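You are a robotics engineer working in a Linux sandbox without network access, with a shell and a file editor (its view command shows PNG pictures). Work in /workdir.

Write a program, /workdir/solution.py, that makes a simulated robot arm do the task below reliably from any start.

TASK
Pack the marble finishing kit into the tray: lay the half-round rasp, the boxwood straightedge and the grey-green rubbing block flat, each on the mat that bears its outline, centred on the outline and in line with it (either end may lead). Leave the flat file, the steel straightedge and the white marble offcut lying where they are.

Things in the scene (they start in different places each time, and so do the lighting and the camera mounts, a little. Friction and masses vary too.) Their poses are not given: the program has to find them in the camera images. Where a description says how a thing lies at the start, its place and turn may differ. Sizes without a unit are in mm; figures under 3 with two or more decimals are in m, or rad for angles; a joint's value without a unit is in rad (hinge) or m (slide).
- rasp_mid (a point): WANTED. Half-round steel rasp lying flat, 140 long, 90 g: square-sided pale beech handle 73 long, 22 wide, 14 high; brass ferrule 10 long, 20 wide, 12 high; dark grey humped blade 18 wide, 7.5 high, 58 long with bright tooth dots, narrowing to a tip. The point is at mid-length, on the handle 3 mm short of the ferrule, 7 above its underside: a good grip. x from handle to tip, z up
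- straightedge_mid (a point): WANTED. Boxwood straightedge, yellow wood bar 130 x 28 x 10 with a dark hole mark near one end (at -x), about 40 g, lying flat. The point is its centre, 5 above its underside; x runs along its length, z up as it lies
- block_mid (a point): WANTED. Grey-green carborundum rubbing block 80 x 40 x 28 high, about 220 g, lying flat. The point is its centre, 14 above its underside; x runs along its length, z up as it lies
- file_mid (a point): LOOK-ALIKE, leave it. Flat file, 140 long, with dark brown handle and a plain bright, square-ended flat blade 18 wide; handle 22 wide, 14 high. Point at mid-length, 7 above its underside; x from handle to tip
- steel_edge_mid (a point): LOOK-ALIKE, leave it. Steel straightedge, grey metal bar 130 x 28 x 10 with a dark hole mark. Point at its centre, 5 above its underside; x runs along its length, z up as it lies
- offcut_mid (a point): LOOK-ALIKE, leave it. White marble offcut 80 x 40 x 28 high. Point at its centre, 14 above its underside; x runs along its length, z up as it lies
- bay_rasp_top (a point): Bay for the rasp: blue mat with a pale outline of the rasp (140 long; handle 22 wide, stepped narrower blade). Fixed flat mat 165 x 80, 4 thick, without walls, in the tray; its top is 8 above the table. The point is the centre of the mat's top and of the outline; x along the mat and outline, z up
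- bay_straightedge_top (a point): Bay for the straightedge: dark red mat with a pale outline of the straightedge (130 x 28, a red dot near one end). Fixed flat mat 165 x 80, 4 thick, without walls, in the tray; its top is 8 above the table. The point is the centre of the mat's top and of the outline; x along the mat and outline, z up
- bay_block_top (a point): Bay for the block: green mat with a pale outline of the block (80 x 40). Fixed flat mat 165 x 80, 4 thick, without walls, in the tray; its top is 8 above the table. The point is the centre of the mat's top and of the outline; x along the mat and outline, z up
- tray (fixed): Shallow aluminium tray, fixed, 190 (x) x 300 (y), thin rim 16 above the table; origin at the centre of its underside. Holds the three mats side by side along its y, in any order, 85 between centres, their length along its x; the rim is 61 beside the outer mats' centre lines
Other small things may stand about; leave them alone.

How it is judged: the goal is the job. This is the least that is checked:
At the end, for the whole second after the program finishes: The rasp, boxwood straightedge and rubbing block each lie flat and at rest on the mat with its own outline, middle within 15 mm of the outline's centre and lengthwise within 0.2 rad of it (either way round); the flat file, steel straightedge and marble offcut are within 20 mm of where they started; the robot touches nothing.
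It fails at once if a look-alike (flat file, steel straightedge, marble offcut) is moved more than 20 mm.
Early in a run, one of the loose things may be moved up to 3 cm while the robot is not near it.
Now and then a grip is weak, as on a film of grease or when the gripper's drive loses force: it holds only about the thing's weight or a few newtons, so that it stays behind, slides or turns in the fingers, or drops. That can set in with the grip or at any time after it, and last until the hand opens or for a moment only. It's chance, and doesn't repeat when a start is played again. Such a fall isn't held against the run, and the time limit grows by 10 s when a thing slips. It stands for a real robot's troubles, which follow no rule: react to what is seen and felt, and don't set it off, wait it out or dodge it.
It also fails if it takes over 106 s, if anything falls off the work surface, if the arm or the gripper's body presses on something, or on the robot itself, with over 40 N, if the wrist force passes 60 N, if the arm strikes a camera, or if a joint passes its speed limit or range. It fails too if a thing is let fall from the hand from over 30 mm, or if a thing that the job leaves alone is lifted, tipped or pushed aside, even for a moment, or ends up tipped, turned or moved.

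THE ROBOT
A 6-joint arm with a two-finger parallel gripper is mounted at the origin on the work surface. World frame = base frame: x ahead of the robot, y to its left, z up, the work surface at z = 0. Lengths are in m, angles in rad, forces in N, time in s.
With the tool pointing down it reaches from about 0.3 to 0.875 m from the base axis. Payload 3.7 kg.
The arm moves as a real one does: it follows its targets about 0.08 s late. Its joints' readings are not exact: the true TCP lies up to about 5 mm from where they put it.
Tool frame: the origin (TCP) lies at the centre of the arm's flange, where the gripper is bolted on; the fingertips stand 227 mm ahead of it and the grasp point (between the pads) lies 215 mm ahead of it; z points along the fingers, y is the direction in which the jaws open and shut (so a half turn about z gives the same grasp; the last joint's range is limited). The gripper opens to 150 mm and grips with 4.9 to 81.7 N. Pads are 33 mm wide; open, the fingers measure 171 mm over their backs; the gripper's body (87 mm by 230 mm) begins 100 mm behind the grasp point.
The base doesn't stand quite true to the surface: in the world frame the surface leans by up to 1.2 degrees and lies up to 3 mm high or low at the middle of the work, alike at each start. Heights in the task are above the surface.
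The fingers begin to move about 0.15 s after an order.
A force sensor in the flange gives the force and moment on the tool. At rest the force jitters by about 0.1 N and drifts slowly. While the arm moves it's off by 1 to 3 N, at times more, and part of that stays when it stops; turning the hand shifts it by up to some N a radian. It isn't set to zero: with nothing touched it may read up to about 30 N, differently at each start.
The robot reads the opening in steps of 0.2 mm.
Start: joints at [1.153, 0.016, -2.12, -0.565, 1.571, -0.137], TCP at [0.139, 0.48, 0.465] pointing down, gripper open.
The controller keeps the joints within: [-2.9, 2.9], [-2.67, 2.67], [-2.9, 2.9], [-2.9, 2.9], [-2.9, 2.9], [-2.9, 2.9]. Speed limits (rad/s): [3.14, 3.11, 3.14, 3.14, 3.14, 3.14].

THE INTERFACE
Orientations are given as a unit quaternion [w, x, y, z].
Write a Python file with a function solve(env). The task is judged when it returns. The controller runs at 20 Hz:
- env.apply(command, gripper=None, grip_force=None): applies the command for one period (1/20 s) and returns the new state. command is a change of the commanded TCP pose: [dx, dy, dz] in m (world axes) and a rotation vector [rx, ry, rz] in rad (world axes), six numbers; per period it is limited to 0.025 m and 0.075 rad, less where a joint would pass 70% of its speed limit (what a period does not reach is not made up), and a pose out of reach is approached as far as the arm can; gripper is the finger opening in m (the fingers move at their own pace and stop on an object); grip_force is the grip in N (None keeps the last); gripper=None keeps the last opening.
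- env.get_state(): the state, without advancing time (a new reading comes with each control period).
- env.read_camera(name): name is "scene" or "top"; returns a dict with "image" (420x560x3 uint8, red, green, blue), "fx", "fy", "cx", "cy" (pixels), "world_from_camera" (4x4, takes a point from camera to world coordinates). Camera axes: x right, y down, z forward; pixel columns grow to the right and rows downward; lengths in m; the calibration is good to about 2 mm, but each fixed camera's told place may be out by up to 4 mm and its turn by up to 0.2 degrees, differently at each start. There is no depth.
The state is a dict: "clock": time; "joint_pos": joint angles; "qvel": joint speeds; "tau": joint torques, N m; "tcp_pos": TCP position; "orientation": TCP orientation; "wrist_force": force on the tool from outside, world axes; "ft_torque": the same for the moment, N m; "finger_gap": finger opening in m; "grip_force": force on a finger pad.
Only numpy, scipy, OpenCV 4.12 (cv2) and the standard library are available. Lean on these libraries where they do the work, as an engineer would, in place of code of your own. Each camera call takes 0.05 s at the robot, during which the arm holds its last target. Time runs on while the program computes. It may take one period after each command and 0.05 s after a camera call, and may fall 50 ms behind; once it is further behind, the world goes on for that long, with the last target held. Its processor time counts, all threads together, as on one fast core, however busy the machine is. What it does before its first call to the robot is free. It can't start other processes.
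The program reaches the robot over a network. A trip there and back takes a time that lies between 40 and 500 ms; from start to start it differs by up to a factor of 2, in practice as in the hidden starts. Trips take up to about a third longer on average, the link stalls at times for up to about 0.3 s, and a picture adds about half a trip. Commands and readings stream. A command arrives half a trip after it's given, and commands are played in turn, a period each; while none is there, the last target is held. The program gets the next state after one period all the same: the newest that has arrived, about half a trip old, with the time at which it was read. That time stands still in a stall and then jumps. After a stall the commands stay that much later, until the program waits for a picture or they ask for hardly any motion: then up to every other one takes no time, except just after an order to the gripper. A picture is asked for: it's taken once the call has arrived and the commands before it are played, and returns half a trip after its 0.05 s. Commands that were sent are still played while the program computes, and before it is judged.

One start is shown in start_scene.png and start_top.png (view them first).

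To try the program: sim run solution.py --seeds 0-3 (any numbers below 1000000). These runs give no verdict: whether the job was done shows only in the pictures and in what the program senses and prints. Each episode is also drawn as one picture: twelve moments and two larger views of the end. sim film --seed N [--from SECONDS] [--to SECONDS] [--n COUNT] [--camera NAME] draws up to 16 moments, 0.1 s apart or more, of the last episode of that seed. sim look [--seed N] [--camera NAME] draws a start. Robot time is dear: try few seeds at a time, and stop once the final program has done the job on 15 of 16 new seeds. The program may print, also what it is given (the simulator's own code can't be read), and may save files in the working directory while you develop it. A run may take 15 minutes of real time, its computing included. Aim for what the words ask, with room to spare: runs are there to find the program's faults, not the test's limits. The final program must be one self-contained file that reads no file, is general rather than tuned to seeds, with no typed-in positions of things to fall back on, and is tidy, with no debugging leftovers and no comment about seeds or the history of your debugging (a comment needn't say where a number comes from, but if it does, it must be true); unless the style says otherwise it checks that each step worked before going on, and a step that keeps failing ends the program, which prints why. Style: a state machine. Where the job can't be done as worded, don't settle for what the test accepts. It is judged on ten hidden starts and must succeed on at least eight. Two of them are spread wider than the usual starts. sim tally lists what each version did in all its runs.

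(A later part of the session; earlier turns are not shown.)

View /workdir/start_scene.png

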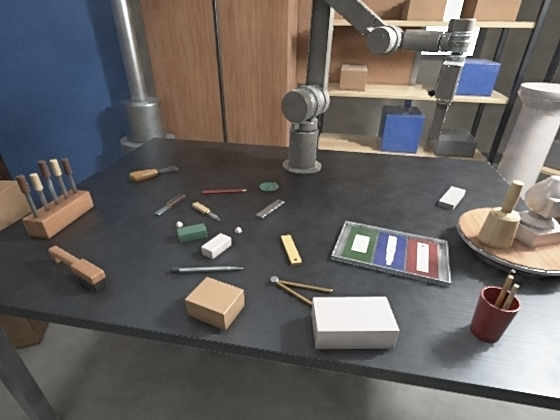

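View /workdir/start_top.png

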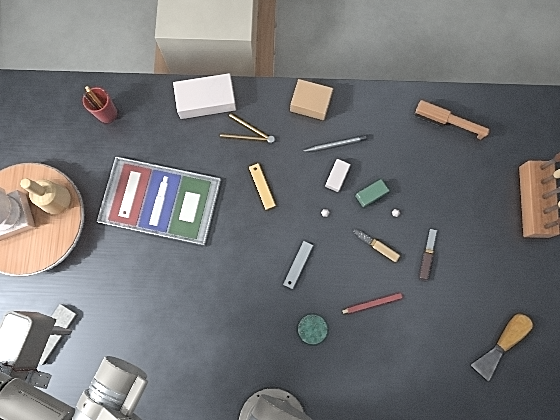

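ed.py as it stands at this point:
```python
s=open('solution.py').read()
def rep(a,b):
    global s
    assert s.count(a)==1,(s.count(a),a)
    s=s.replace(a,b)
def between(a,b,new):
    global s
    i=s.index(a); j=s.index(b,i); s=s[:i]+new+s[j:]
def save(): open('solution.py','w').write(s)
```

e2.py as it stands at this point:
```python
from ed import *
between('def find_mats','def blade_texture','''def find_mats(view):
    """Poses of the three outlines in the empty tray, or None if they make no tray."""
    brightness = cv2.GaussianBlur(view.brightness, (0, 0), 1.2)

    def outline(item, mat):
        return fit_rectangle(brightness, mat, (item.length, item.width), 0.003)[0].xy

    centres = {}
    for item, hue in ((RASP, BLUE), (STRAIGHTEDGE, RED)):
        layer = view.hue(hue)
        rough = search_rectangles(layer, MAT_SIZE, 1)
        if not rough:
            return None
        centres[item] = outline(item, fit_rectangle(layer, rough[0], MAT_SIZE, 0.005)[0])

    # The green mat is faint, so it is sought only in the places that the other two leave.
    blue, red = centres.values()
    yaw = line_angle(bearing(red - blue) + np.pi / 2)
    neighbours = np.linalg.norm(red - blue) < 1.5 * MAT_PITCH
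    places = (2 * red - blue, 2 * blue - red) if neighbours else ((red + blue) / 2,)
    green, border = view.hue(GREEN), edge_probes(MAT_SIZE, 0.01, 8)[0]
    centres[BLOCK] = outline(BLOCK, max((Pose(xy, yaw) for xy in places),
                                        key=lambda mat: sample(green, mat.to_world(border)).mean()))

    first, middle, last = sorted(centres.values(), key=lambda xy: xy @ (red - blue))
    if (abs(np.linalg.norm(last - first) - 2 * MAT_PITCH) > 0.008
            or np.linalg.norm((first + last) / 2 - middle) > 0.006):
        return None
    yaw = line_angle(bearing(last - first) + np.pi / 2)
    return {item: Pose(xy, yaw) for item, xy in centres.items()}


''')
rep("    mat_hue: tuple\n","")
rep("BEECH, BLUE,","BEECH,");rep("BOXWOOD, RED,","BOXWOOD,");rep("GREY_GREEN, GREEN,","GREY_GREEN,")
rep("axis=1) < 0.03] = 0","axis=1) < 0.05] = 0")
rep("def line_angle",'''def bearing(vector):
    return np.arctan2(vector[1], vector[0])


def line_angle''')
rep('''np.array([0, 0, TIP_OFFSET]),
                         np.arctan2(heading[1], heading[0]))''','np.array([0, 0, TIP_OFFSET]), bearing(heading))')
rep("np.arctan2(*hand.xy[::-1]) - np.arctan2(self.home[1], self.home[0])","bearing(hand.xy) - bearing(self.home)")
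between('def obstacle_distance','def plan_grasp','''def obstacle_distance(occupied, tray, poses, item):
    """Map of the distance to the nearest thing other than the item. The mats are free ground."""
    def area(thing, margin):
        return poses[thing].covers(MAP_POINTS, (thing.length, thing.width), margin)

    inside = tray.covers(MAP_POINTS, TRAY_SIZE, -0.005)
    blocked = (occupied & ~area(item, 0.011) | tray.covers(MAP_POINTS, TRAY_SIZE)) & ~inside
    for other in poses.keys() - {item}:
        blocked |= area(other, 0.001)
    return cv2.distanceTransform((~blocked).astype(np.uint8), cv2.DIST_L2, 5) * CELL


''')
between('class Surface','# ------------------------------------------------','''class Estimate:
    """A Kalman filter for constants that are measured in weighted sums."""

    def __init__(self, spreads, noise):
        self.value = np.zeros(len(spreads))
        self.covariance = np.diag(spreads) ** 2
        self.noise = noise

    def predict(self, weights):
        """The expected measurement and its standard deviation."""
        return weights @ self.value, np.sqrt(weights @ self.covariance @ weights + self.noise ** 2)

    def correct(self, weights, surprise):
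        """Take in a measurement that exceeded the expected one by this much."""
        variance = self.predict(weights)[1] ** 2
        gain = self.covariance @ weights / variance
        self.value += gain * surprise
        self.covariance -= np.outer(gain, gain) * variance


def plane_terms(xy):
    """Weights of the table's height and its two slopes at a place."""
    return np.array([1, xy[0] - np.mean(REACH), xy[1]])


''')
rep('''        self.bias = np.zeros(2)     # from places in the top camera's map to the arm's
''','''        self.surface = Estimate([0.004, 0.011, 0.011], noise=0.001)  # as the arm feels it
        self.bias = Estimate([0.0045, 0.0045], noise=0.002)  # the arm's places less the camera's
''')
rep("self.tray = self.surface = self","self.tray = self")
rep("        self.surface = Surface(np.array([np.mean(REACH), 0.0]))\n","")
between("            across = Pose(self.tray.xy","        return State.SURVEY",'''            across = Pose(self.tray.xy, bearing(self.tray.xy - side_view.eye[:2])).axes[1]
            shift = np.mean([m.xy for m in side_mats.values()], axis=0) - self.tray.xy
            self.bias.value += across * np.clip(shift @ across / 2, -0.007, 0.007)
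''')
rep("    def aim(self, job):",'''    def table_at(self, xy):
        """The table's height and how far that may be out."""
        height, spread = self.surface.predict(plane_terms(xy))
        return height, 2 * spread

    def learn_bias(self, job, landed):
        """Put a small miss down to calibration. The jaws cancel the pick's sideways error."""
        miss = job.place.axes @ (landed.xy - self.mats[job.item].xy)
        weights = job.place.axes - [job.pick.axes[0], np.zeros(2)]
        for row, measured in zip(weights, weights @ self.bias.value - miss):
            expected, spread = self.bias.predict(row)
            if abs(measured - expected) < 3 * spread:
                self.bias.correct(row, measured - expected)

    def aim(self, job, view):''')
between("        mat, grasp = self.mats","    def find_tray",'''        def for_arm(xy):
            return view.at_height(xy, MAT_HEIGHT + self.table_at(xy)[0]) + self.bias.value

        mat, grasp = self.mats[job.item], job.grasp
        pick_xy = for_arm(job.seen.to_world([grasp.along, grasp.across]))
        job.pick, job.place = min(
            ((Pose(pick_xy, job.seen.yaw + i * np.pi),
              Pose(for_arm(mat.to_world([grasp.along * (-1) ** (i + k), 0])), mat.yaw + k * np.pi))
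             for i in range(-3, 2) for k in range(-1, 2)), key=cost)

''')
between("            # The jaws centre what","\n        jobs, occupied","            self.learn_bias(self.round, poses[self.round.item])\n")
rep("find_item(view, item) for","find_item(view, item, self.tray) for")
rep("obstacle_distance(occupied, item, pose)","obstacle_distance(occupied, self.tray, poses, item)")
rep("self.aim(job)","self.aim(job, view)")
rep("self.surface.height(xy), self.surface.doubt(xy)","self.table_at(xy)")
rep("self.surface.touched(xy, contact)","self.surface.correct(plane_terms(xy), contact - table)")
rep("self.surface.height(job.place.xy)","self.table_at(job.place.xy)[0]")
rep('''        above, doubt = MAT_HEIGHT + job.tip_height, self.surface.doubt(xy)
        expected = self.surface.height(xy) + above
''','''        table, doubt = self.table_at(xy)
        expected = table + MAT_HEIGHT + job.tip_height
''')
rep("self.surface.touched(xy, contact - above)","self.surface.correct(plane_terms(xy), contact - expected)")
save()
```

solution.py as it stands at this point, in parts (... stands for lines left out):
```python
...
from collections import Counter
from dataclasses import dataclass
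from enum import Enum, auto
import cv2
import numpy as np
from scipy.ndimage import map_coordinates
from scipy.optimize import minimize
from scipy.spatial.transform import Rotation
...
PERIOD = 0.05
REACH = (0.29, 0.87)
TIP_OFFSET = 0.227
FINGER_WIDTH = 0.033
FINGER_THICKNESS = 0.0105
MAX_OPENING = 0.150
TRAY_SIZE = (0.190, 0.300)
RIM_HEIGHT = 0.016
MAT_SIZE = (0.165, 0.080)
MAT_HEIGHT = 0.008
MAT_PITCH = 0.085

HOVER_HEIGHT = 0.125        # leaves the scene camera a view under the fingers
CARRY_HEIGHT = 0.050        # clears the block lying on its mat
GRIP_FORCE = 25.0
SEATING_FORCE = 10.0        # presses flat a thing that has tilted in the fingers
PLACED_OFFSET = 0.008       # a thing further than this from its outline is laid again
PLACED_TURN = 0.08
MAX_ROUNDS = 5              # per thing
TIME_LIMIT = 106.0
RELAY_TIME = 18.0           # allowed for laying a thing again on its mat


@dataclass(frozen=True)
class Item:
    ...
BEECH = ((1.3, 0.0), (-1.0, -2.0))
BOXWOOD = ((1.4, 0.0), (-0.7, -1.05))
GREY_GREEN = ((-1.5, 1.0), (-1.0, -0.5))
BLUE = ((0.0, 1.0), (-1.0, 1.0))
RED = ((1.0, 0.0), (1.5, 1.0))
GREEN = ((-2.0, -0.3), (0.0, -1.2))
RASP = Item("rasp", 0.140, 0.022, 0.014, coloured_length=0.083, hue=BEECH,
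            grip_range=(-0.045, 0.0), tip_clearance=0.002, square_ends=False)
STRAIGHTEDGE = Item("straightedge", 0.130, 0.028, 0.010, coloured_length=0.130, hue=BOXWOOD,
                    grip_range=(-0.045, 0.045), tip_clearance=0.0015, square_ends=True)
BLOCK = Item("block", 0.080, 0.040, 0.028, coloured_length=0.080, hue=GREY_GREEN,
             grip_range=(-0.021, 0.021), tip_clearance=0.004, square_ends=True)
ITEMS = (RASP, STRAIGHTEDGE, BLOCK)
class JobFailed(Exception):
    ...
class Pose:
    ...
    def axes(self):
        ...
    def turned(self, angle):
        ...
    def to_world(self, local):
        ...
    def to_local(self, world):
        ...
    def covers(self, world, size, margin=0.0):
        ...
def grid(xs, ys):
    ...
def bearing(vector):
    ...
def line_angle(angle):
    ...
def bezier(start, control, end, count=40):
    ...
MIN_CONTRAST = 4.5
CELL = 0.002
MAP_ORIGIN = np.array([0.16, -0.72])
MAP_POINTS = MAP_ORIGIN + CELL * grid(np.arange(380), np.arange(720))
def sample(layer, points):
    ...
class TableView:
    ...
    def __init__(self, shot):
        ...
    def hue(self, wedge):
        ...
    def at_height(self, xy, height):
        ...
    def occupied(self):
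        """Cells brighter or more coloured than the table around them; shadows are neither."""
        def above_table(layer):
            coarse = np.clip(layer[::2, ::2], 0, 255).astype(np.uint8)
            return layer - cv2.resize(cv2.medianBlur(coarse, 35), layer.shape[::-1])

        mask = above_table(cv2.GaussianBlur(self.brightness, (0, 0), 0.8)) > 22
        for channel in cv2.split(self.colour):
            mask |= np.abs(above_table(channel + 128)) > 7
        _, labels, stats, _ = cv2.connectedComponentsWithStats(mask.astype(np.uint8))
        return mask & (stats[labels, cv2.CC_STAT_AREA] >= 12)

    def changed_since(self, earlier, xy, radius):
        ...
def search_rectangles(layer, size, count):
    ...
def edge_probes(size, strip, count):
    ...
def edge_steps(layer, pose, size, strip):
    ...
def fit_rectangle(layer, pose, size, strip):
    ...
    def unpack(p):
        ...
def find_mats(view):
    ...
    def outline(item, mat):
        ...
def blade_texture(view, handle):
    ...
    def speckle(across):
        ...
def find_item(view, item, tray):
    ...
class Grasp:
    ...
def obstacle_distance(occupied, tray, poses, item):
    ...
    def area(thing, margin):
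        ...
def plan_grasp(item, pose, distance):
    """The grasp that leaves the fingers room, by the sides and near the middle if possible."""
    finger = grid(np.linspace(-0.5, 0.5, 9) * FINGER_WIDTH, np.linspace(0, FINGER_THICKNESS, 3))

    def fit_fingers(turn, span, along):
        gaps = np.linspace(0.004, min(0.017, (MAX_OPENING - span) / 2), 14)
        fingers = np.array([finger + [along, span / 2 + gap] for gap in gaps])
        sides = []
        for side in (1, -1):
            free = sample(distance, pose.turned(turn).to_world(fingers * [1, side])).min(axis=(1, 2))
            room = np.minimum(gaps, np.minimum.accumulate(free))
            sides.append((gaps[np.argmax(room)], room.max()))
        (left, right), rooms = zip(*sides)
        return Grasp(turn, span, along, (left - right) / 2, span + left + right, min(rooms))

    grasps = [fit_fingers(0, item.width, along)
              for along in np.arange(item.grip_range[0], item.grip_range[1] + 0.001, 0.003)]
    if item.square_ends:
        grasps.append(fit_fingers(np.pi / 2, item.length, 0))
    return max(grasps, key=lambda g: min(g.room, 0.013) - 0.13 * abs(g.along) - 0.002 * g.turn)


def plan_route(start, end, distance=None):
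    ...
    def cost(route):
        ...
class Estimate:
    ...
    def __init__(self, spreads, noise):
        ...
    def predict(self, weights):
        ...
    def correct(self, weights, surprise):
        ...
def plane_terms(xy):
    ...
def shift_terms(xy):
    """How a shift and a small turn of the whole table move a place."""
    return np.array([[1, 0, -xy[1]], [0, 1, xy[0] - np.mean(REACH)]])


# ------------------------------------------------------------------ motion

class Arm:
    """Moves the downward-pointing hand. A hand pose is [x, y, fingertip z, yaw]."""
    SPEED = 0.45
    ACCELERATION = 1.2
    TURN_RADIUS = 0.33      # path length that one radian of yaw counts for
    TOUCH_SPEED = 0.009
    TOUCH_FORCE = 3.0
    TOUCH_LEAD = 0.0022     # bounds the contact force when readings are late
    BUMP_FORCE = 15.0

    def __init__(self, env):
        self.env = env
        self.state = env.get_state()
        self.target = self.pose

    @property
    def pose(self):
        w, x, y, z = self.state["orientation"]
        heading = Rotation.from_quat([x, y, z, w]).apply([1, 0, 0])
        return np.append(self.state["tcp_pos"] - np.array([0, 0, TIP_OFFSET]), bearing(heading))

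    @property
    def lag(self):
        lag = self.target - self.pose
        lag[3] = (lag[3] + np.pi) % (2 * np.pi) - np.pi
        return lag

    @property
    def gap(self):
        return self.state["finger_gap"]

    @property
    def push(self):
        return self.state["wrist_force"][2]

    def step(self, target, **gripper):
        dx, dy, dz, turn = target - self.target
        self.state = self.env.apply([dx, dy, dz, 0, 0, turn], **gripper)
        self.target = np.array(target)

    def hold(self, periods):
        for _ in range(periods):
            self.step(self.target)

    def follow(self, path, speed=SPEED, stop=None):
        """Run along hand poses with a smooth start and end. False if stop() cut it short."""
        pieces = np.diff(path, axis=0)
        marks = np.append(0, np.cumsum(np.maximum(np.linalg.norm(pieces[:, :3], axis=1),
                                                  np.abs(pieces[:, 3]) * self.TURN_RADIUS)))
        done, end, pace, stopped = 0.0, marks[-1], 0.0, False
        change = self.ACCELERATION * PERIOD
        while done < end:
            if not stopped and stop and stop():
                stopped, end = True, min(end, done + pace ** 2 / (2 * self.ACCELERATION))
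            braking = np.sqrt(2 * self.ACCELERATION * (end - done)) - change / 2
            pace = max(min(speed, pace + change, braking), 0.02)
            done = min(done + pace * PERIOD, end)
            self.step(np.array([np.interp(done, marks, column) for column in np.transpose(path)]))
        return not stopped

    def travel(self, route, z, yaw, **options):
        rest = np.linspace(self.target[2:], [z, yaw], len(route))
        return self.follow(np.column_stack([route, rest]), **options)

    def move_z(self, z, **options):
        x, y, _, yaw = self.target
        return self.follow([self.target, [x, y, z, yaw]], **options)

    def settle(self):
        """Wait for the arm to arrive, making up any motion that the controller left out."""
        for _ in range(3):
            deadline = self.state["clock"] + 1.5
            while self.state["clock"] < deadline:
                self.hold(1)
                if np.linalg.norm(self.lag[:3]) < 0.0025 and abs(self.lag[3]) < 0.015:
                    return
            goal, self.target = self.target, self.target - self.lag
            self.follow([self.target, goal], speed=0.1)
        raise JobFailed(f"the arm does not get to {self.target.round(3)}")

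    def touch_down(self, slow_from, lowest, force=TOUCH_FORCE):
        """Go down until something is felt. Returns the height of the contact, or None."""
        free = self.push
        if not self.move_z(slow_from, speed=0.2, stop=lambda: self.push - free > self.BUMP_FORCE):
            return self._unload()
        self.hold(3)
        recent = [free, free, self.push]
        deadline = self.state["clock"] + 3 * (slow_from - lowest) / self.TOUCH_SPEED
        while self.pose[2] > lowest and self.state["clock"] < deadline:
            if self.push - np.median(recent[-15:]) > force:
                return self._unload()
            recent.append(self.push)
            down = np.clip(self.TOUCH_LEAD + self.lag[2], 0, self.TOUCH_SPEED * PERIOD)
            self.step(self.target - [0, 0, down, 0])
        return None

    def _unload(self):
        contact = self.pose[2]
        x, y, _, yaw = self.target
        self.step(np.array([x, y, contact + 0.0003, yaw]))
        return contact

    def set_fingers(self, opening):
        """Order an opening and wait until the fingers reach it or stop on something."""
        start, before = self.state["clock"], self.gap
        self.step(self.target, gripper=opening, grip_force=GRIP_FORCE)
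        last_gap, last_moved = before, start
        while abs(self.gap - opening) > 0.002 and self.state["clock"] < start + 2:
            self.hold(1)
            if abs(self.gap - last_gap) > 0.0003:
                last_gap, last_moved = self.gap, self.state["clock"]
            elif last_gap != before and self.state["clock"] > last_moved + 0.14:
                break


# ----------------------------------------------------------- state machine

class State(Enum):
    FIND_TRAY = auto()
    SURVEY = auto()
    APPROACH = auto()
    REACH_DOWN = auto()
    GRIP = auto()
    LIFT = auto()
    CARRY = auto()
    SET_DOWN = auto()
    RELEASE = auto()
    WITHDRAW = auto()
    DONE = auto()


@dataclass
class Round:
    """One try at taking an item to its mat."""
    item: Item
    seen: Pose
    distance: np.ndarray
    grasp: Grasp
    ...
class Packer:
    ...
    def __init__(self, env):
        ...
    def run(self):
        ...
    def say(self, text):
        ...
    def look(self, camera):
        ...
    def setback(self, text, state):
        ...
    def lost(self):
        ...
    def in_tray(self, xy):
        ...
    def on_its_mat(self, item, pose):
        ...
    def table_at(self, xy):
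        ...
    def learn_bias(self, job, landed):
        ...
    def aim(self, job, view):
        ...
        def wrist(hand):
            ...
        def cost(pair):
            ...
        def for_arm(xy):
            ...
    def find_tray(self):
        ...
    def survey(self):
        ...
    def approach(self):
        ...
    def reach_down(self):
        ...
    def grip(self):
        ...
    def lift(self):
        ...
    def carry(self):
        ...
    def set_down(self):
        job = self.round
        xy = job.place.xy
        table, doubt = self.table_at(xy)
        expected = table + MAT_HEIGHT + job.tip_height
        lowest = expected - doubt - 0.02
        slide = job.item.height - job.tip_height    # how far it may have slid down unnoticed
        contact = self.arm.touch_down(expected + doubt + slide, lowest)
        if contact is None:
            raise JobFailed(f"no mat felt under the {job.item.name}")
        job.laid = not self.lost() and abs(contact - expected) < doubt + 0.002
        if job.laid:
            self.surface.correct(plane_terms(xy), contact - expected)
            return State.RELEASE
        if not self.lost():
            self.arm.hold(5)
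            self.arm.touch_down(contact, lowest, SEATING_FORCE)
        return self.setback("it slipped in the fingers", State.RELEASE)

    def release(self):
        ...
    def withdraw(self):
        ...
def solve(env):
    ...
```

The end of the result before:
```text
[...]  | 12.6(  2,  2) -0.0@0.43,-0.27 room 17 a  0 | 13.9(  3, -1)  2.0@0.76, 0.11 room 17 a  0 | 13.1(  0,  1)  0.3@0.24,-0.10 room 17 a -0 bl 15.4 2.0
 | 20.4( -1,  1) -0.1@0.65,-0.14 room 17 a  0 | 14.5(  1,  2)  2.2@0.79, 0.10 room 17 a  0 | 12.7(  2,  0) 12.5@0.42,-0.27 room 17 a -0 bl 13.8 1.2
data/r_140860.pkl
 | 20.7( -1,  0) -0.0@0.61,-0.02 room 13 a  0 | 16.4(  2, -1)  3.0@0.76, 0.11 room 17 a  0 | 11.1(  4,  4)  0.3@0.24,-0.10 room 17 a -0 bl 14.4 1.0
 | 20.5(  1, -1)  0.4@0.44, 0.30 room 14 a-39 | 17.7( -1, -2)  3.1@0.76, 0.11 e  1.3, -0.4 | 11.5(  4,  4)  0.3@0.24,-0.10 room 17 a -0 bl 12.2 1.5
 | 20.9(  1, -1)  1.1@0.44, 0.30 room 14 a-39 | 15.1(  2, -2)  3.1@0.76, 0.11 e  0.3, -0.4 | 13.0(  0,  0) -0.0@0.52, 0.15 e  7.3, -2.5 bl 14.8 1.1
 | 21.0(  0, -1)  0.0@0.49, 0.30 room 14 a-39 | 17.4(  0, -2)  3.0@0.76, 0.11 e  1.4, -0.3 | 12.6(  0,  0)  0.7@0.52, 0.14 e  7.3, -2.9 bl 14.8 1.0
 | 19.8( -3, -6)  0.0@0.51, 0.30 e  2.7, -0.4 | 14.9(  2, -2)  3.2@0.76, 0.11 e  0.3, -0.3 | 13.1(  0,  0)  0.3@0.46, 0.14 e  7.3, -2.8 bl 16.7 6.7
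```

```bash
cd /workdir; cat > e6.py <<'E'
from ed import *
rep('''        for channel in cv2.split(self.colour):
            mask |= np.abs(above_table(channel + 128)) > 7
''','''        red, blue = (above_table(channel + 128) for channel in cv2.split(self.colour))
        mask |= (np.abs(red) > 4.5) | (np.abs(blue) > 7)
''')
rep("        if not self.lost():\n            self.arm.hold(5)","        if contact > expected and not self.lost():\n            self.arm.hold(5)")
save()
E
python3 e6.py; cat > inj.py <<'E'

_solve=solve; _apply=Rec.apply; _init=Packer.__init__; G={'done':set(),'n':0}
def init(s,e): _init(s,e); G['p']=s
Packer.__init__=init
def apply(s,c,**k):
    p=G.get('p')
    if G['n']>0:
        G['n']-=1
        if G['n']==0: k['gripper']=0.
    elif s.st=='carry' and p.round.item not in G['done'] and len(G['done'])<2 and p.round.item is not ITEMS[int(p.tray.xy[0]*1e3)%3]:
        D=.07+(p.round.seen.xy[0]*1e3%1)*.2
        if np.linalg.norm(p.arm.target[:2]-p.round.place.xy)<D:
            G['done'].add(p.round.item); G['n']=4; k['gripper']=p.round.grasp.span+.004; print('INJECT',p.round.item.name,round(D,2))
    return _apply(s,c,**k)
Rec.apply=apply
E
sed 's/- 0.002 \* g.turn/+ 0.002 * g.turn/' solution.py | cat - wrap.py inj.py > dev_inj.py; mv data/r_* old/; sim run dev_inj.py --seeds 8,10,11,12 || sim run dev_inj.py --seeds 8-11
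```

```text
seed 8: ran (101.09 s, 1.57 s of it while the program computed)
  peaks (forces smoothed over 0.04 s; joint_speed as a share of its limit): {'wrist_N': 25.7, 'joint_speed': 0.59}
  printed:
    tag 140860
    INJECT block 0.18
     20.9 s: block: it slipped in the fingers
    find_ 0.0 surve 0.0 block al0 op114 room17 b[0.  0.6 0. ] appro 4.0 reach 8.0(z-5.6 F14) grip 0.7(80.2,25N) lift 0.6(80.2,25N) carry 2.2(34.2,0N) set_d 5.6(z10.0 F18) relea 0.8 withd 3.0
     24.7 s: block: lies 96.5 mm, 0.227 rad from its outline
    surve 0.0 rasp al-39 op54 room15 b[0.  0.6 0. ] appro 2.9 reach 4.2(z-2.9 F26) grip 0.6(21.9,25N) lift 0.6(21.9,25N) carry 1.9(21.9,25N) set_d 3.0(z14.0 F9) relea 0.4 withd 2.0
     40.3 s: rasp: lies 9.6 mm, 0.011 rad from its outline
    INJECT straightedge 0.22
     52.1 s: straightedge: it slipped in the fingers
    surve 0.0 straightedge al0 op150 room10 b[-6.2  2.8  1.5] appro 2.6 reach 3.6(z0.6 F21) grip 0.6(129.7,25N) lift 0.5(129.7,25N) carry 1.7(54.7,0N) set_d 2.8(z12.5 F18) relea 1.1 withd 1.9
     55.1 s: straightedge: lies 160.4 mm, 0.033 rad from its outline
    surve 0.0 straightedge al0 op62 room17 b[-6.2  2.8  1.5] appro 2.3 reach 3.6(z5.1 F19) grip 0.6(28.0,25N) lift 0.6(28.0,25N) carry 0.9(28.0,25N) set_d 2.8(z13.4 F7) relea 0.4 withd 1.8
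     67.9 s: straightedge: lies 2.6 mm, 0.011 rad from its outline
    surve 0.0 block al0 op101 room2 b[-6.7  2.2  1. ] appro 2.2 reach 6.1(z0.8 F20) grip 0.5(80.0,25N) lift 0.6(80.0,25N) carry 0.7(80.0,25N) set_d 4.7(z15.3 F14) relea 0.4 withd 2.0
     85.2 s: block: lies 3.5 mm, 0.014 rad from its outline
    surve 0.0 rasp al0 op56 room17 b[-5.6  2.6  0.9] appro 2.1 reach 5.1(z11.8 F21) grip 0.7(21.8,25N) lift 0.5(21.8,25N) carry 0.3(21.8,25N) set_d 3.0(z14.1 F11) relea 0.4 withd 2.0
     99.3 s: rasp: lies 2.5 mm, 0.003 rad from its outline
     99.3 s: all three things lie on their outlines
seed 10: ran (75.6 s, 1.33 s of it while the program computed)
  peaks (forces smoothed over 0.04 s; joint_speed as a share of its limit): {'wrist_N': 27.37, 'joint_speed': 0.35}
  printed:
    tag 733058
    INJECT rasp 0.08
     11.9 s: rasp: it slipped in the fingers
    find_ 0.0 surve 0.0 rasp al0 op56 room17 b[0.1 1.5 0. ] appro 3.0 reach 5.0(z-0.7 F23) grip 0.6(21.8,25N) lift 0.5(21.6,14N) carry 1.3(22.1,0N) set_d 1.4(z25.2 F7) relea 0.5 withd 2.1
     14.5 s: rasp: lies 10.7 mm, 0.027 rad from its outline
    INJECT block 0.25
     26.0 s: block: it dropped on the way
    surve 0.0 block al0 op114 room17 b[0.1 1.5 0. ] appro 2.9 reach 5.9(z-2.8 F20) grip 0.6(80.2,25N) lift 0.6(80.2,25N) carry 1.5(1.2,0N) withd 2.1
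     28.1 s: block: lies 178.4 mm, 0.393 rad from its outline
    surve 0.0 straightedge al0 op150 room10 b[0.1 1.5 0. ] appro 3.1 reach 4.3(z-5.2 F24) grip 0.5(129.7,25N) lift 0.6(129.7,25N) carry 2.6(129.7,25N) set_d 2.9(z14.8 F9) relea 0.4 withd 1.9
     44.4 s: straightedge: lies 5.2 mm, 0.007 rad from its outline
    surve 0.0 block al0 op102 room5 b[-2.3  1.6  3.9] appro 2.4 reach 5.3(z0.2 F27) grip 0.6(80.0,25N) lift 0.5(80.0,25N) carry 1.0(80.0,25N) set_d 4.0(z15.3 F8) relea 0.4 withd 2.0
     60.5 s: block: lies 1.3 mm, 0.019 rad from its outline
    surve 0.0 rasp al0 op56 room17 b[-2.5  1.2  4.2] appro 2.0 reach 4.6(z12.0 F17) grip 0.6(21.8,25N) lift 0.5(21.8,25N) carry 0.3(21.8,25N) set_d 2.8(z13.9 F5) relea 0.3 withd 2.2
     73.9 s: rasp: lies 1.7 mm, 0.001 rad from its outline
     73.9 s: all three things lie on their outlines
seed 11: ran (82.0 s, 1.32 s of it while the program computed)
  peaks (forces smoothed over 0.04 s; joint_speed as a share of its limit): {'wrist_N': 33.69, 'joint_speed': 0.36}
  printed:
    tag 131075
    INJECT block 0.16
     14.4 s: block: it slipped in the fingers
    find_ 0.0 surve 0.0 block al0 op114 room17 b[ 0.1 -1.1  0. ] appro 3.3 reach 7.0(z-1.6 F18) grip 0.7(80.0,25N) lift 0.5(80.0,25N) carry 1.5(43.0,0N) set_d 1.3(z38.1 F8) relea 0.9 withd 2.1
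     17.3 s: block: lies 36.6 mm, 0.070 rad from its outline
    INJECT rasp 0.17
     28.4 s: rasp: it dropped on the way
    surve 0.0 rasp al0 op56 room17 b[ 0.1 -1.1  0. ] appro 3.2 reach 4.5(z-4.2 F16) grip 0.6(21.8,25N) lift 0.6(21.8,25N) carry 2.2(0.5,0N) withd 1.9
     30.3 s: rasp: lies 124.7 mm, 0.168 rad from its outline
    surve 0.0 rasp al-9 op54 room14 b[ 0.1 -1.1  0. ] appro 2.5 reach 6.0(z3.9 F18) grip 0.6(21.9,25N) lift 0.5(21.9,25N) carry 0.8(21.9,25N) set_d 3.6(z13.5 F7) relea 0.4 withd 2.1
     46.8 s: rasp: lies 5.3 mm, 0.001 rad from its outline
    surve 0.0 straightedge al0 op150 room10 b[ 0.9  1.9 -0.1] appro 2.6 reach 3.6(z-1.0 F37) grip 0.8(129.7,25N) lift 0.5(129.7,25N) carry 1.0(129.7,25N) set_d 2.4(z12.1 F5) relea 0.4 withd 2.2
     60.4 s: straightedge: lies 1.6 mm, 0.009 rad from its outline
    surve 0.0 block al-0 op71 room14 b[1.9 1.6 0.3] appro 2.2 reach 8.5(z10.7 F20) grip 0.7(40.2,25N) lift 0.5(40.2,25N) carry 0.5(40.2,25N) set_d 4.8(z15.4 F10) relea 0.4 withd 2.3
     80.2 s: block: lies 1.5 mm, 0.020 rad from its outline
     80.2 s: all three things lie on their outlines
seed 12: ran (104.69 s, 1.67 s of it while the program computed)
  peaks (forces smoothed over 0.04 s; joint_speed as a share of its limit): {'wrist_N': 30.33, 'joint_speed': 0.49}
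  printed:
    tag 790725
    INJECT rasp 0.23
     11.3 s: rasp: it dropped on the way
    find_ 0.0 surve 0.0 rasp al0 op56 room17 b[-0.  -0.8  0. ] appro 3.5 reach 5.0(z-3.0 F19) grip 0.6(21.8,25N) lift 0.5(21.8,25N) carry 1.7(0.5,0N) withd 2.0
     13.3 s: rasp: lies 172.1 mm, 0.236 rad from its outline
    surve 0.0 rasp al0 op56 room17 b[-0.  -0.8  0. ] appro 2.7 reach 3.7(z1.6 F18) grip 0.6(21.8,25N) lift 0.5(21.8,25N) carry 0.9(21.8,25N) set_d 2.9(z12.4 F12) relea 0.4 withd 2.2
     27.1 s: rasp: lies 1.8 mm, 0.001 rad from its outline
    surve 0.0 block al0 op114 room17 b[ 0.2 -0.8 -0.2] appro 2.5 reach 6.1(z0.1 F20) grip 0.6(80.2,25N) lift 0.5(80.2,25N) carry 1.9(80.2,25N) set_d 4.1(z17.7 F11) relea 0.4 withd 3.1
     46.3 s: block: lies 9.2 mm, 0.005 rad from its outline
    INJECT straightedge 0.17
     60.2 s: straightedge: it slipped in the fingers
    surve 0.0 straightedge al0 op150 room10 b[-5.5 -0.6 -0.1] appro 3.2 reach 3.8(z-4.9 F17) grip 0.6(129.7,25N) lift 0.5(129.7,25N) carry 2.8(82.7,0N) set_d 3.1(z12.1 F17) relea 1.1 withd 3.2
     64.6 s: straightedge: lies 150.4 mm, 0.182 rad from its outline
     70.0 s: straightedge: the fingers closed to 124 mm
    surve 0.0 straightedge al0 op145 room5 b[-5.5 -0.6 -0.1] appro 2.1 reach 2.7(z12.4 F16) grip 0.6(124.4,25N) relea 0.4 withd 2.2
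     72.7 s: straightedge: lies 159.9 mm, 0.226 rad from its outline
    surve 0.0 straightedge al0 op62 room17 b[-5.5 -0.6 -0.1] appro 2.1 reach 3.8(z5.1 F16) grip 0.6(27.8,25N) lift 0.5(27.8,25N) carry 0.9(27.8,25N) set_d 2.8(z14.3 F10) relea 0.4 withd 2.1
     86.0 s: straightedge: lies 2.4 mm, 0.007 rad from its outline
    surve 0.0 block al0 op114 room17 b[-5.5 -0.4  0.2] appro 1.8 reach 6.4(z11.5 F28) grip 0.6(80.0,25N) lift 0.5(80.0,25N) carry 0.3(80.0,25N) set_d 5.0(z15.6 F8) relea 0.4 withd 2.0
    102.9 s: block: lies 1.4 mm, 0.005 rad from its outline
    102.9 s: all three things lie on their outlines
seed 8 drawn, picture: /workdir/pics/film_45_8.png
seed 10 drawn, picture: /workdir/pics/film_45_10.png
seed 11 drawn, picture: /workdir/pics/film_45_11.png
seed 12 drawn, picture: /workdir/pics/film_45_12.png
4 run
```

```bash
cd /workdir; cat > t3.py <<'E'
import pickle,glob
from solution import *
g=lambda x:np.clip(x,0,255).astype('uint8')
rows=[]
for f,(a,b) in (('140860',(2,4)),('733058',(2,3)),('131075',(2,3)),('790725',(5,6))):
    log,pics=pickle.load(open(f'data/r_{f}.pkl','rb')); tops=[p[3]['image'].astype('f') for p in pics if p[1]=='top']
    rows.append(np.hstack([g(x)[110:340,80:480,::-1] for x in (tops[a],tops[b],tops[-1],128+2*(tops[-1]-tops[0]))]))
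cv2.imwrite('m.png',cv2.resize(np.vstack(rows),None,fx=1.25,fy=1.25,interpolation=cv2.INTER_CUBIC))
E
python3 t3.py; sed -n '/^class Packer/,$p' solution.py
```

View /workdir/m.png

```text
class Packer:
    """Each state has a method of the same name, which does the step and names the next state."""

    def __init__(self, env):
        self.env = env
        self.arm = Arm(env)
        self.home = self.arm.pose
        self.home_wrist = self.arm.state["joint_pos"][5]
        # The leaning table as the arm feels it, and the step from the camera's map to the arm's.
        self.surface = Estimate([0.004, 0.011, 0.011], noise=0.0015)
        self.bias = Estimate([0.0045, 0.0045, 0.005], noise=0.002)
        self.tries = Counter()
        self.mats = self.tray = self.side_view = self.round = None

    def run(self):
        state = State.FIND_TRAY
        while state is not State.DONE:
            state = getattr(self, state.name.lower())()
        self.say("all three things lie on their outlines")

    def say(self, text):
        print(f"{self.arm.state['clock']:5.1f} s: {text}")

    def look(self, camera):
        return TableView(self.env.read_camera(camera))

    def setback(self, text, state):
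        self.say(f"{self.round.item.name}: {text}")
        return state

    def lost(self):
        return self.arm.gap < 0.006

    def in_tray(self, xy):
        return self.tray.covers(xy, TRAY_SIZE, margin=0.03)

    def on_its_mat(self, item, pose):
        corners = pose.to_world(grid([-0.5, 0.5], [-0.5, 0.5]) * [item.length, item.width])
        return self.mats[item].covers(corners, MAT_SIZE).all()

    def table_at(self, xy):
        """The table's height and how far that may be out."""
        height, spread = self.surface.predict(plane_terms(xy))
        return height, 2 * spread

    def learn_bias(self, job, landed):
        """Put a small miss down to calibration. The jaws cancel the pick's sideways error."""
        miss = job.place.axes @ (landed.xy - self.mats[job.item].xy)
        weights = job.place.axes @ shift_terms(job.place.xy)
        weights[0] -= job.pick.axes[0] @ shift_terms(job.pick.xy)
        for row, measured in zip(weights, weights @ self.bias.value - miss):
            expected, spread = self.bias.predict(row)
            if abs(measured - expected) < 3 * spread:
                self.bias.correct(row, measured - expected)

    def aim(self, job, view):
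        """Hand poses for picking and placing, with the least turning that the wrist allows."""
        def wrist(hand):
            swing = bearing(hand.xy) - bearing(self.home)
            return self.home_wrist + swing - (hand.yaw - self.home[3])

        def cost(pair):
            pick, place = pair
            excess = sum(max(abs(wrist(hand)) - 2.6, 0) for hand in pair)
            return 100 * excess + abs(place.yaw - pick.yaw) + 0.1 * abs(pick.yaw - self.home[3])

        def for_arm(xy):
            levelled = view.at_height(xy, MAT_HEIGHT + self.table_at(xy)[0])
            return levelled + shift_terms(xy) @ self.bias.value

        grasp = job.grasp
        seen, mat = job.seen.turned(grasp.turn), self.mats[job.item].turned(grasp.turn)
        pick_xy = for_arm(seen.to_world([grasp.along, grasp.across]))
        job.pick, job.place = min(
            ((Pose(pick_xy, seen.yaw + i * np.pi),
              Pose(for_arm(mat.to_world([grasp.along * (-1) ** (i + k), 0])), mat.yaw + k * np.pi))
             for i in range(-3, 2) for k in range(-1, 2)), key=cost)

    def find_tray(self):
        for _ in range(3):
            self.mats = find_mats(self.look("top"))
            if self.mats:
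                break
        else:
            raise JobFailed("the tray's three mats are not to be seen")
        self.tray = Pose(np.mean([m.xy for m in self.mats.values()], axis=0), self.mats[RASP].yaw)
        # Across its line of sight the scene camera is as good as the top one: take the mean.
        side_view = self.look("scene")
        side_mats = find_mats(side_view)
        if side_mats:
            across = Pose(self.tray.xy, bearing(self.tray.xy - side_view.eye[:2])).axes[1]
            shift = np.mean([m.xy for m in side_mats.values()], axis=0) - self.tray.xy
            self.bias.value[:2] += across * np.clip(shift @ across / 2, -0.007, 0.007)
        return State.SURVEY

    def survey(self):
        self.side_view = self.look("scene")
        for _ in range(3):
            view = self.look("top")
            poses = {item: find_item(view, item, self.tray) for item in ITEMS}
            missing = [item.name for item in ITEMS if poses[item] is None]
            if not missing:
                break
            self.arm.hold(6)
        else:
            raise JobFailed(f"cannot see the {' or the '.join(missing)}")

        if self.round and self.round.laid:
            self.learn_bias(self.round, poses[self.round.item])

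        jobs, occupied = [], view.occupied()
        for item, pose in poses.items():
            offset = np.linalg.norm(pose.xy - self.mats[item].xy)
            turn = abs(line_angle(pose.yaw - self.mats[item].yaw))
            if self.round and item is self.round.item:
                self.say(f"{item.name}: lies {offset * 1000:.1f} mm, {turn:.3f} rad from its outline")
            if offset > PLACED_OFFSET or turn > PLACED_TURN:
                distance = obstacle_distance(occupied, self.tray, poses, item)
                jobs.append(Round(item, pose, distance, plan_grasp(item, pose, distance)))
        if not jobs:
            return State.DONE
        off_mat = [j for j in jobs if not self.on_its_mat(j.item, j.seen)]
        if not off_mat and self.arm.state["clock"] > TIME_LIMIT - RELAY_TIME:
            raise JobFailed(f"no time is left to centre the {jobs[0].item.name} better")
        # A stray in the tray may block a mat. Otherwise the roomiest grasp goes first,
        # while the calibration is least known.
        job = max(off_mat or jobs, key=lambda j: (self.in_tray(j.seen.xy), j.grasp.room))
        job.confirmed = bool(self.round) and np.linalg.norm(job.seen.xy - self.round.seen.xy) < 0.003
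        self.round = job
        self.tries[job.item] += 1
        if self.tries[job.item] > MAX_ROUNDS:
            raise JobFailed(f"the {job.item.name} is not on its outline after {MAX_ROUNDS} tries")
        self.aim(job, view)
        return State.APPROACH

    def approach(self):
        arm, job = self.arm, self.round
        arm.step(arm.target, gripper=job.grasp.opening, grip_force=GRIP_FORCE)
        arm.travel(plan_route(arm.target[:2], job.pick.xy), HOVER_HEIGHT, job.pick.yaw)
        arm.settle()
        if abs(arm.gap - job.grasp.opening) > 0.003:
            return self.setback("the fingers did not take the ordered opening", State.WITHDRAW)
        if not job.confirmed and self.look("scene").changed_since(self.side_view, job.seen.xy, 0.07):
            return self.setback("something moved since the survey", State.WITHDRAW)
        return State.REACH_DOWN

    def reach_down(self):
        job = self.round
        xy, in_tray = job.pick.xy, self.in_tray(job.seen.xy)
        table, doubt = self.table_at(xy)
        highest = table + doubt + (RIM_HEIGHT if in_tray else 0)
        contact = self.arm.touch_down(highest + job.item.height, table - doubt - 0.008)
        if contact is None:
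            return self.setback("no table felt beside it", State.WITHDRAW)
        if contact > highest + 0.004:
            return self.setback("a finger came down on something", State.WITHDRAW)
        if not in_tray:
            self.surface.correct(plane_terms(xy), contact - table)
        job.tip_height = job.item.tip_clearance
        self.arm.move_z(contact + job.tip_height)
        return State.GRIP

    def grip(self):
        arm, grasp = self.arm, self.round.grasp
        for _ in range(2):
            arm.set_fingers(0.0)
            if abs(arm.gap - grasp.span) > 0.004:
                return self.setback(f"the fingers closed to {arm.gap * 1000:.0f} mm", State.RELEASE)
            if arm.state["grip_force"] > GRIP_FORCE / 2:
                return State.LIFT
            self.say(f"{self.round.item.name}: the grip is weak")
            arm.set_fingers(grasp.opening)
        return State.RELEASE

    def lift(self):
        self.arm.move_z(self.arm.target[2] + CARRY_HEIGHT, speed=0.15, stop=self.lost)
        self.arm.hold(2)
        if self.lost():
            return self.setback("it slipped out on lifting", State.RELEASE)
        return State.CARRY

    def carry(self):
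        arm, job = self.arm, self.round
        z = self.table_at(job.place.xy)[0] + CARRY_HEIGHT + job.tip_height
        arm.travel(plan_route(arm.target[:2], job.place.xy, job.distance), z, job.place.yaw,
                   speed=0.35, stop=self.lost)
        arm.settle()
        if self.lost():
            return self.setback("it dropped on the way", State.WITHDRAW)
        return State.SET_DOWN

    def set_down(self):
        job = self.round
        xy = job.place.xy
        table, doubt = self.table_at(xy)
        expected = table + MAT_HEIGHT + job.tip_height
        lowest = expected - doubt - 0.02
        slide = job.item.height - job.tip_height    # how far it may have slid down unnoticed
        contact = self.arm.touch_down(expected + doubt + slide, lowest)
        if contact is None:
            raise JobFailed(f"no mat felt under the {job.item.name}")
        job.laid = not self.lost() and abs(contact - expected) < doubt + 0.002
        if job.laid:
            self.surface.correct(plane_terms(xy), contact - expected)
            return State.RELEASE
        if contact > expected and not self.lost():
            self.arm.hold(5)
            self.arm.touch_down(contact, lowest, SEATING_FORCE)
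        return self.setback("it slipped in the fingers", State.RELEASE)

    def release(self):
        grasp = self.round.grasp
        opening = min(grasp.opening, max(grasp.span, self.arm.gap) + 0.016)
        for _ in range(3):
            self.arm.set_fingers(opening)
            if self.arm.gap > opening - 0.005:
                return State.WITHDRAW
        raise JobFailed("the fingers do not open")

    def withdraw(self):
        arm = self.arm
        arm.move_z(max(arm.target[2], 0.08))
        arm.travel(plan_route(arm.target[:2], self.home[:2]), *self.home[2:])
        arm.settle()
        return State.SURVEY


def solve(env):
    packer = Packer(env)
    try:
        packer.run()
    except JobFailed as reason:
        packer.say(f"giving up: {reason}")
```

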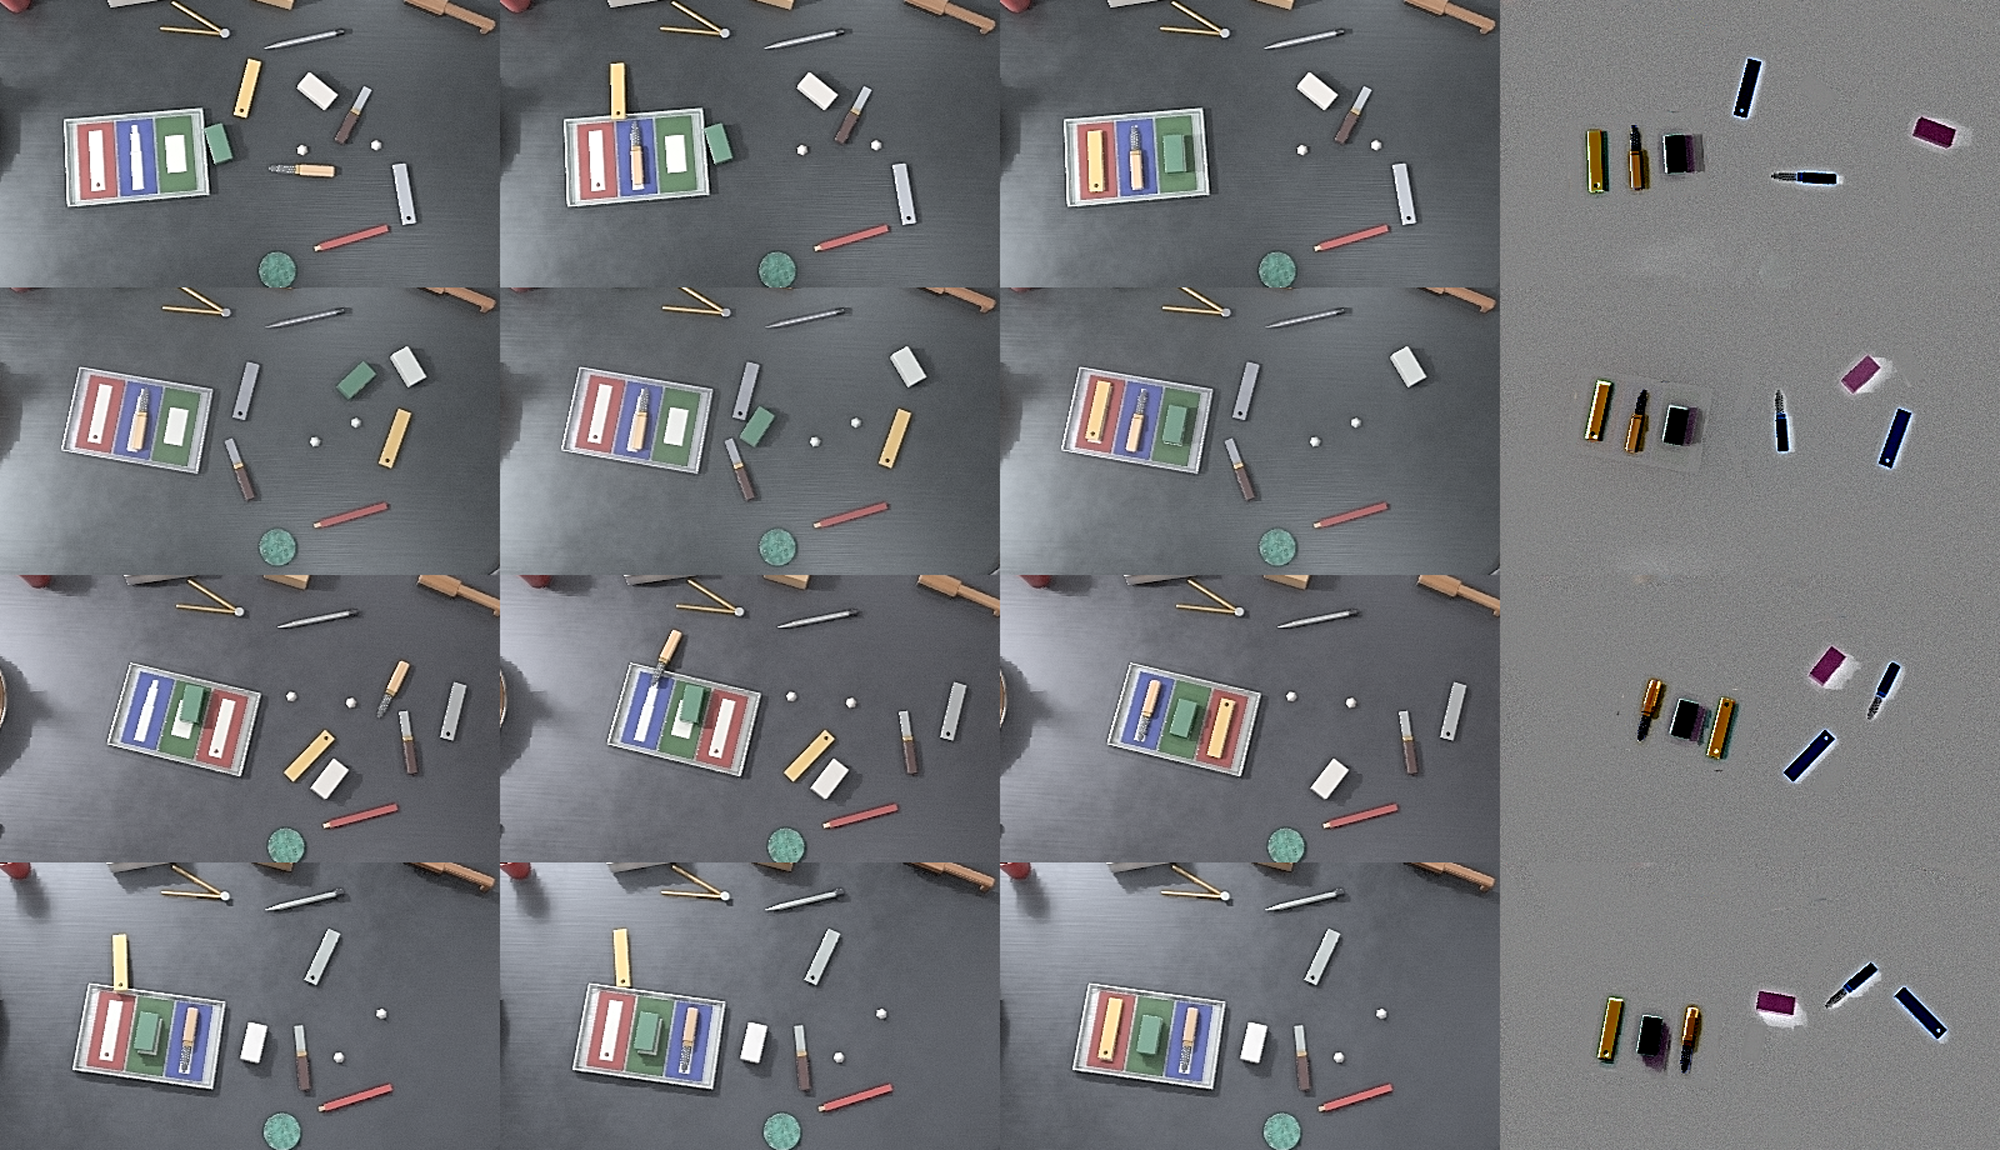

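```bash
cd /workdir; cat > e7.py <<'E'
from ed import *
rep("        return self.arm.gap < 0.006\n",'''        """Whether the fingers have shut, or are shutting, on nothing."""
        gap, force = self.arm.gap, self.arm.state["grip_force"]
        return gap < 0.004 or (gap < self.round.grasp.span - 0.006 and force < 0.1)
''')
between("    def on_its_mat","    def table_at","")
rep("    seen: Pose\n","    seen: Pose\n    miss: float                 # how badly it lies, in multiples of what is accepted\n")
rep("PLACED_TURN = 0.08\n","PLACED_TURN = 0.1\nNEAR_MISS = 1.6             # up to this many times those, laying it again waits until last\n")
between("    def survey(self)","    def approach",'''    def survey(self):
        self.side_view = self.look("scene")
        for _ in range(3):
            self.top_view = self.look("top")
            self.poses = {item: find_item(self.top_view, item, self.tray) for item in ITEMS}
            missing = [item.name for item in ITEMS if self.poses[item] is None]
            if not missing:
                break
            self.arm.hold(6)
        else:
            raise JobFailed(f"cannot see the {' or the '.join(missing)}")
        if self.round and self.round.laid:
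            self.learn_bias(self.round, self.poses[self.round.item])
        return State.CHOOSE

    def choose(self):
        jobs, report, occupied = [], [], self.top_view.occupied()
        for item, pose in self.poses.items():
            offset = np.linalg.norm(pose.xy - self.mats[item].xy)
            turn = abs(line_angle(pose.yaw - self.mats[item].yaw))
            report.append(f"{item.name} {offset * 1000:.0f} mm {turn:.2f} rad")
            miss = max(offset / PLACED_OFFSET, turn / PLACED_TURN)
            if miss > 1:
                distance = obstacle_distance(occupied, self.tray, self.poses, item)
                jobs.append(Round(item, pose, miss, distance, plan_grasp(item, pose, distance)))
        self.say("from their outlines: " + ", ".join(report))
        if not jobs:
            return State.DONE
        urgent = [job for job in jobs if job.miss > NEAR_MISS]
        if not urgent and self.arm.state["clock"] > TIME_LIMIT - RELAY_TIME:
            raise JobFailed(f"no time is left to centre the {jobs[0].item.name} better")
        # A stray in the tray may block a mat. Otherwise the roomiest grasp goes first,
        # while the calibration is least known.
        job = max(urgent or jobs, key=lambda j: (self.in_tray(j.seen.xy), j.grasp.room))
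        if self.round:
            job.confirmed = np.linalg.norm(job.seen.xy - self.round.seen.xy) < 0.003
        self.round = job
        self.tries[job.item] += 1
        if self.tries[job.item] > MAX_ROUNDS:
            raise JobFailed(f"the {job.item.name} is not on its outline after {MAX_ROUNDS} tries")
        self.aim(job)
        return State.APPROACH

''')
rep("def aim(self, job, view)","def aim(self, job)")
rep("levelled = view.at","levelled = self.top_view.at")
rep("    SURVEY = auto()\n","    SURVEY = auto()\n    CHOOSE = auto()\n")
rep("self.side_view = self.round = None","self.top_view = self.side_view = self.poses = self.round = None")
between("    def lift(self)","    def set_down",'''    def lift(self):
        self.arm.move_z(self.arm.target[2] + CARRY_HEIGHT, speed=0.15)
        self.arm.hold(2)
        if self.lost():
            return self.setback("it slipped out on lifting", State.WITHDRAW)
        return State.CARRY

    def carry(self):
        arm, job = self.arm, self.round
        z = self.table_at(job.place.xy)[0] + CARRY_HEIGHT + job.tip_height
        route = plan_route(arm.target[:2], job.place.xy, job.distance)
        arrived = arm.travel(route, z, job.place.yaw, speed=0.35, stop=self.lost)
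        arm.settle()
        if self.lost():
            return self.setback("it dropped on the way", State.WITHDRAW)
        return State.SET_DOWN if arrived else State.CARRY

''')
rep("TOUCH_LEAD = 0.0022 ","TOUCH_LEAD = 0.0021 ")
save()
E
python3 e7.py; python3 -m pyflakes solution.py 2>&1 | head; awk 'length>101' solution.py; sim run solution.py --seeds 100-103
```

```text
seed 100: ran (77.78 s, 0.7 s of it while the program computed)
  peaks (forces smoothed over 0.04 s; joint_speed as a share of its limit): {'wrist_N': 21.31, 'joint_speed': 0.45}
  printed:
      0.0 s: from their outlines: rasp 428 mm 0.51 rad, straightedge 418 mm 0.18 rad, block 669 mm 1.27 rad
      3.1 s: straightedge: something moved since the survey
      5.7 s: from their outlines: rasp 428 mm 0.51 rad, straightedge 418 mm 0.18 rad, block 662 mm 1.27 rad
     27.4 s: from their outlines: rasp 428 mm 0.50 rad, straightedge 418 mm 0.18 rad, block 9 mm 0.02 rad
     42.7 s: from their outlines: rasp 428 mm 0.51 rad, straightedge 3 mm 0.01 rad, block 9 mm 0.02 rad
     58.4 s: from their outlines: rasp 3 mm 0.02 rad, straightedge 3 mm 0.01 rad, block 9 mm 0.02 rad
     76.2 s: from their outlines: rasp 3 mm 0.01 rad, straightedge 3 mm 0.01 rad, block 1 mm 0.02 rad
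     76.2 s: all three things lie on their outlines
seed 101: ran (73.49 s, 0.82 s of it while the program computed)
  peaks (forces smoothed over 0.04 s; joint_speed as a share of its limit): {'wrist_N': 19.32, 'joint_speed': 0.35}
  printed:
      0.0 s: from their outlines: rasp 885 mm 0.26 rad, straightedge 648 mm 0.51 rad, block 428 mm 0.30 rad
      3.5 s: rasp: something moved since the survey
      6.6 s: from their outlines: rasp 900 mm 0.26 rad, straightedge 649 mm 0.51 rad, block 428 mm 0.30 rad
     25.9 s: from their outlines: rasp 9 mm 0.00 rad, straightedge 648 mm 0.52 rad, block 428 mm 0.30 rad
     40.9 s: from their outlines: rasp 9 mm 0.00 rad, straightedge 3 mm 0.01 rad, block 428 mm 0.29 rad
     58.2 s: from their outlines: rasp 9 mm 0.01 rad, straightedge 3 mm 0.01 rad, block 2 mm 0.02 rad
     71.9 s: from their outlines: rasp 2 mm 0.01 rad, straightedge 3 mm 0.01 rad, block 2 mm 0.01 rad
     71.9 s: all three things lie on their outlines
seed 102: ran (61.65 s, 0.65 s of it while the program computed)
  peaks (forces smoothed over 0.04 s; joint_speed as a share of its limit): {'wrist_N': 21.7, 'joint_speed': 0.36}
  printed:
      0.0 s: from their outlines: rasp 677 mm 0.72 rad, straightedge 447 mm 0.82 rad, block 507 mm 1.18 rad
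      3.3 s: rasp: something moved since the survey
      6.1 s: from their outlines: rasp 684 mm 0.70 rad, straightedge 447 mm 0.82 rad, block 506 mm 1.18 rad
     25.6 s: from their outlines: rasp 7 mm 0.01 rad, straightedge 447 mm 0.82 rad, block 506 mm 1.19 rad
     40.3 s: from their outlines: rasp 7 mm 0.01 rad, straightedge 1 mm 0.00 rad, block 507 mm 1.18 rad
     60.0 s: from their outlines: rasp 7 mm 0.00 rad, straightedge 1 mm 0.00 rad, block 3 mm 0.01 rad
     60.0 s: all three things lie on their outlines
seed 103: ran (55.38 s, 0.49 s of it while the program computed)
  peaks (forces smoothed over 0.04 s; joint_speed as a share of its limit): {'wrist_N': 21.75, 'joint_speed': 0.51}
  printed:
      0.0 s: from their outlines: rasp 504 mm 1.18 rad, straightedge 784 mm 1.25 rad, block 377 mm 1.48 rad
     19.2 s: from their outlines: rasp 505 mm 1.17 rad, straightedge 3 mm 0.00 rad, block 362 mm 1.48 rad
     37.6 s: from their outlines: rasp 505 mm 1.17 rad, straightedge 3 mm 0.01 rad, block 3 mm 0.02 rad
     53.8 s: from their outlines: rasp 5 mm 0.00 rad, straightedge 3 mm 0.01 rad, block 3 mm 0.02 rad
     53.8 s: all three things lie on their outlines
seed 100 drawn, picture: /workdir/pics/film_49_100.png
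seed 101 drawn, picture: /workdir/pics/film_49_101.png
seed 102 drawn, picture: /workdir/pics/film_49_102.png
seed 103 drawn, picture: /workdir/pics/film_49_103.png
4 run
```

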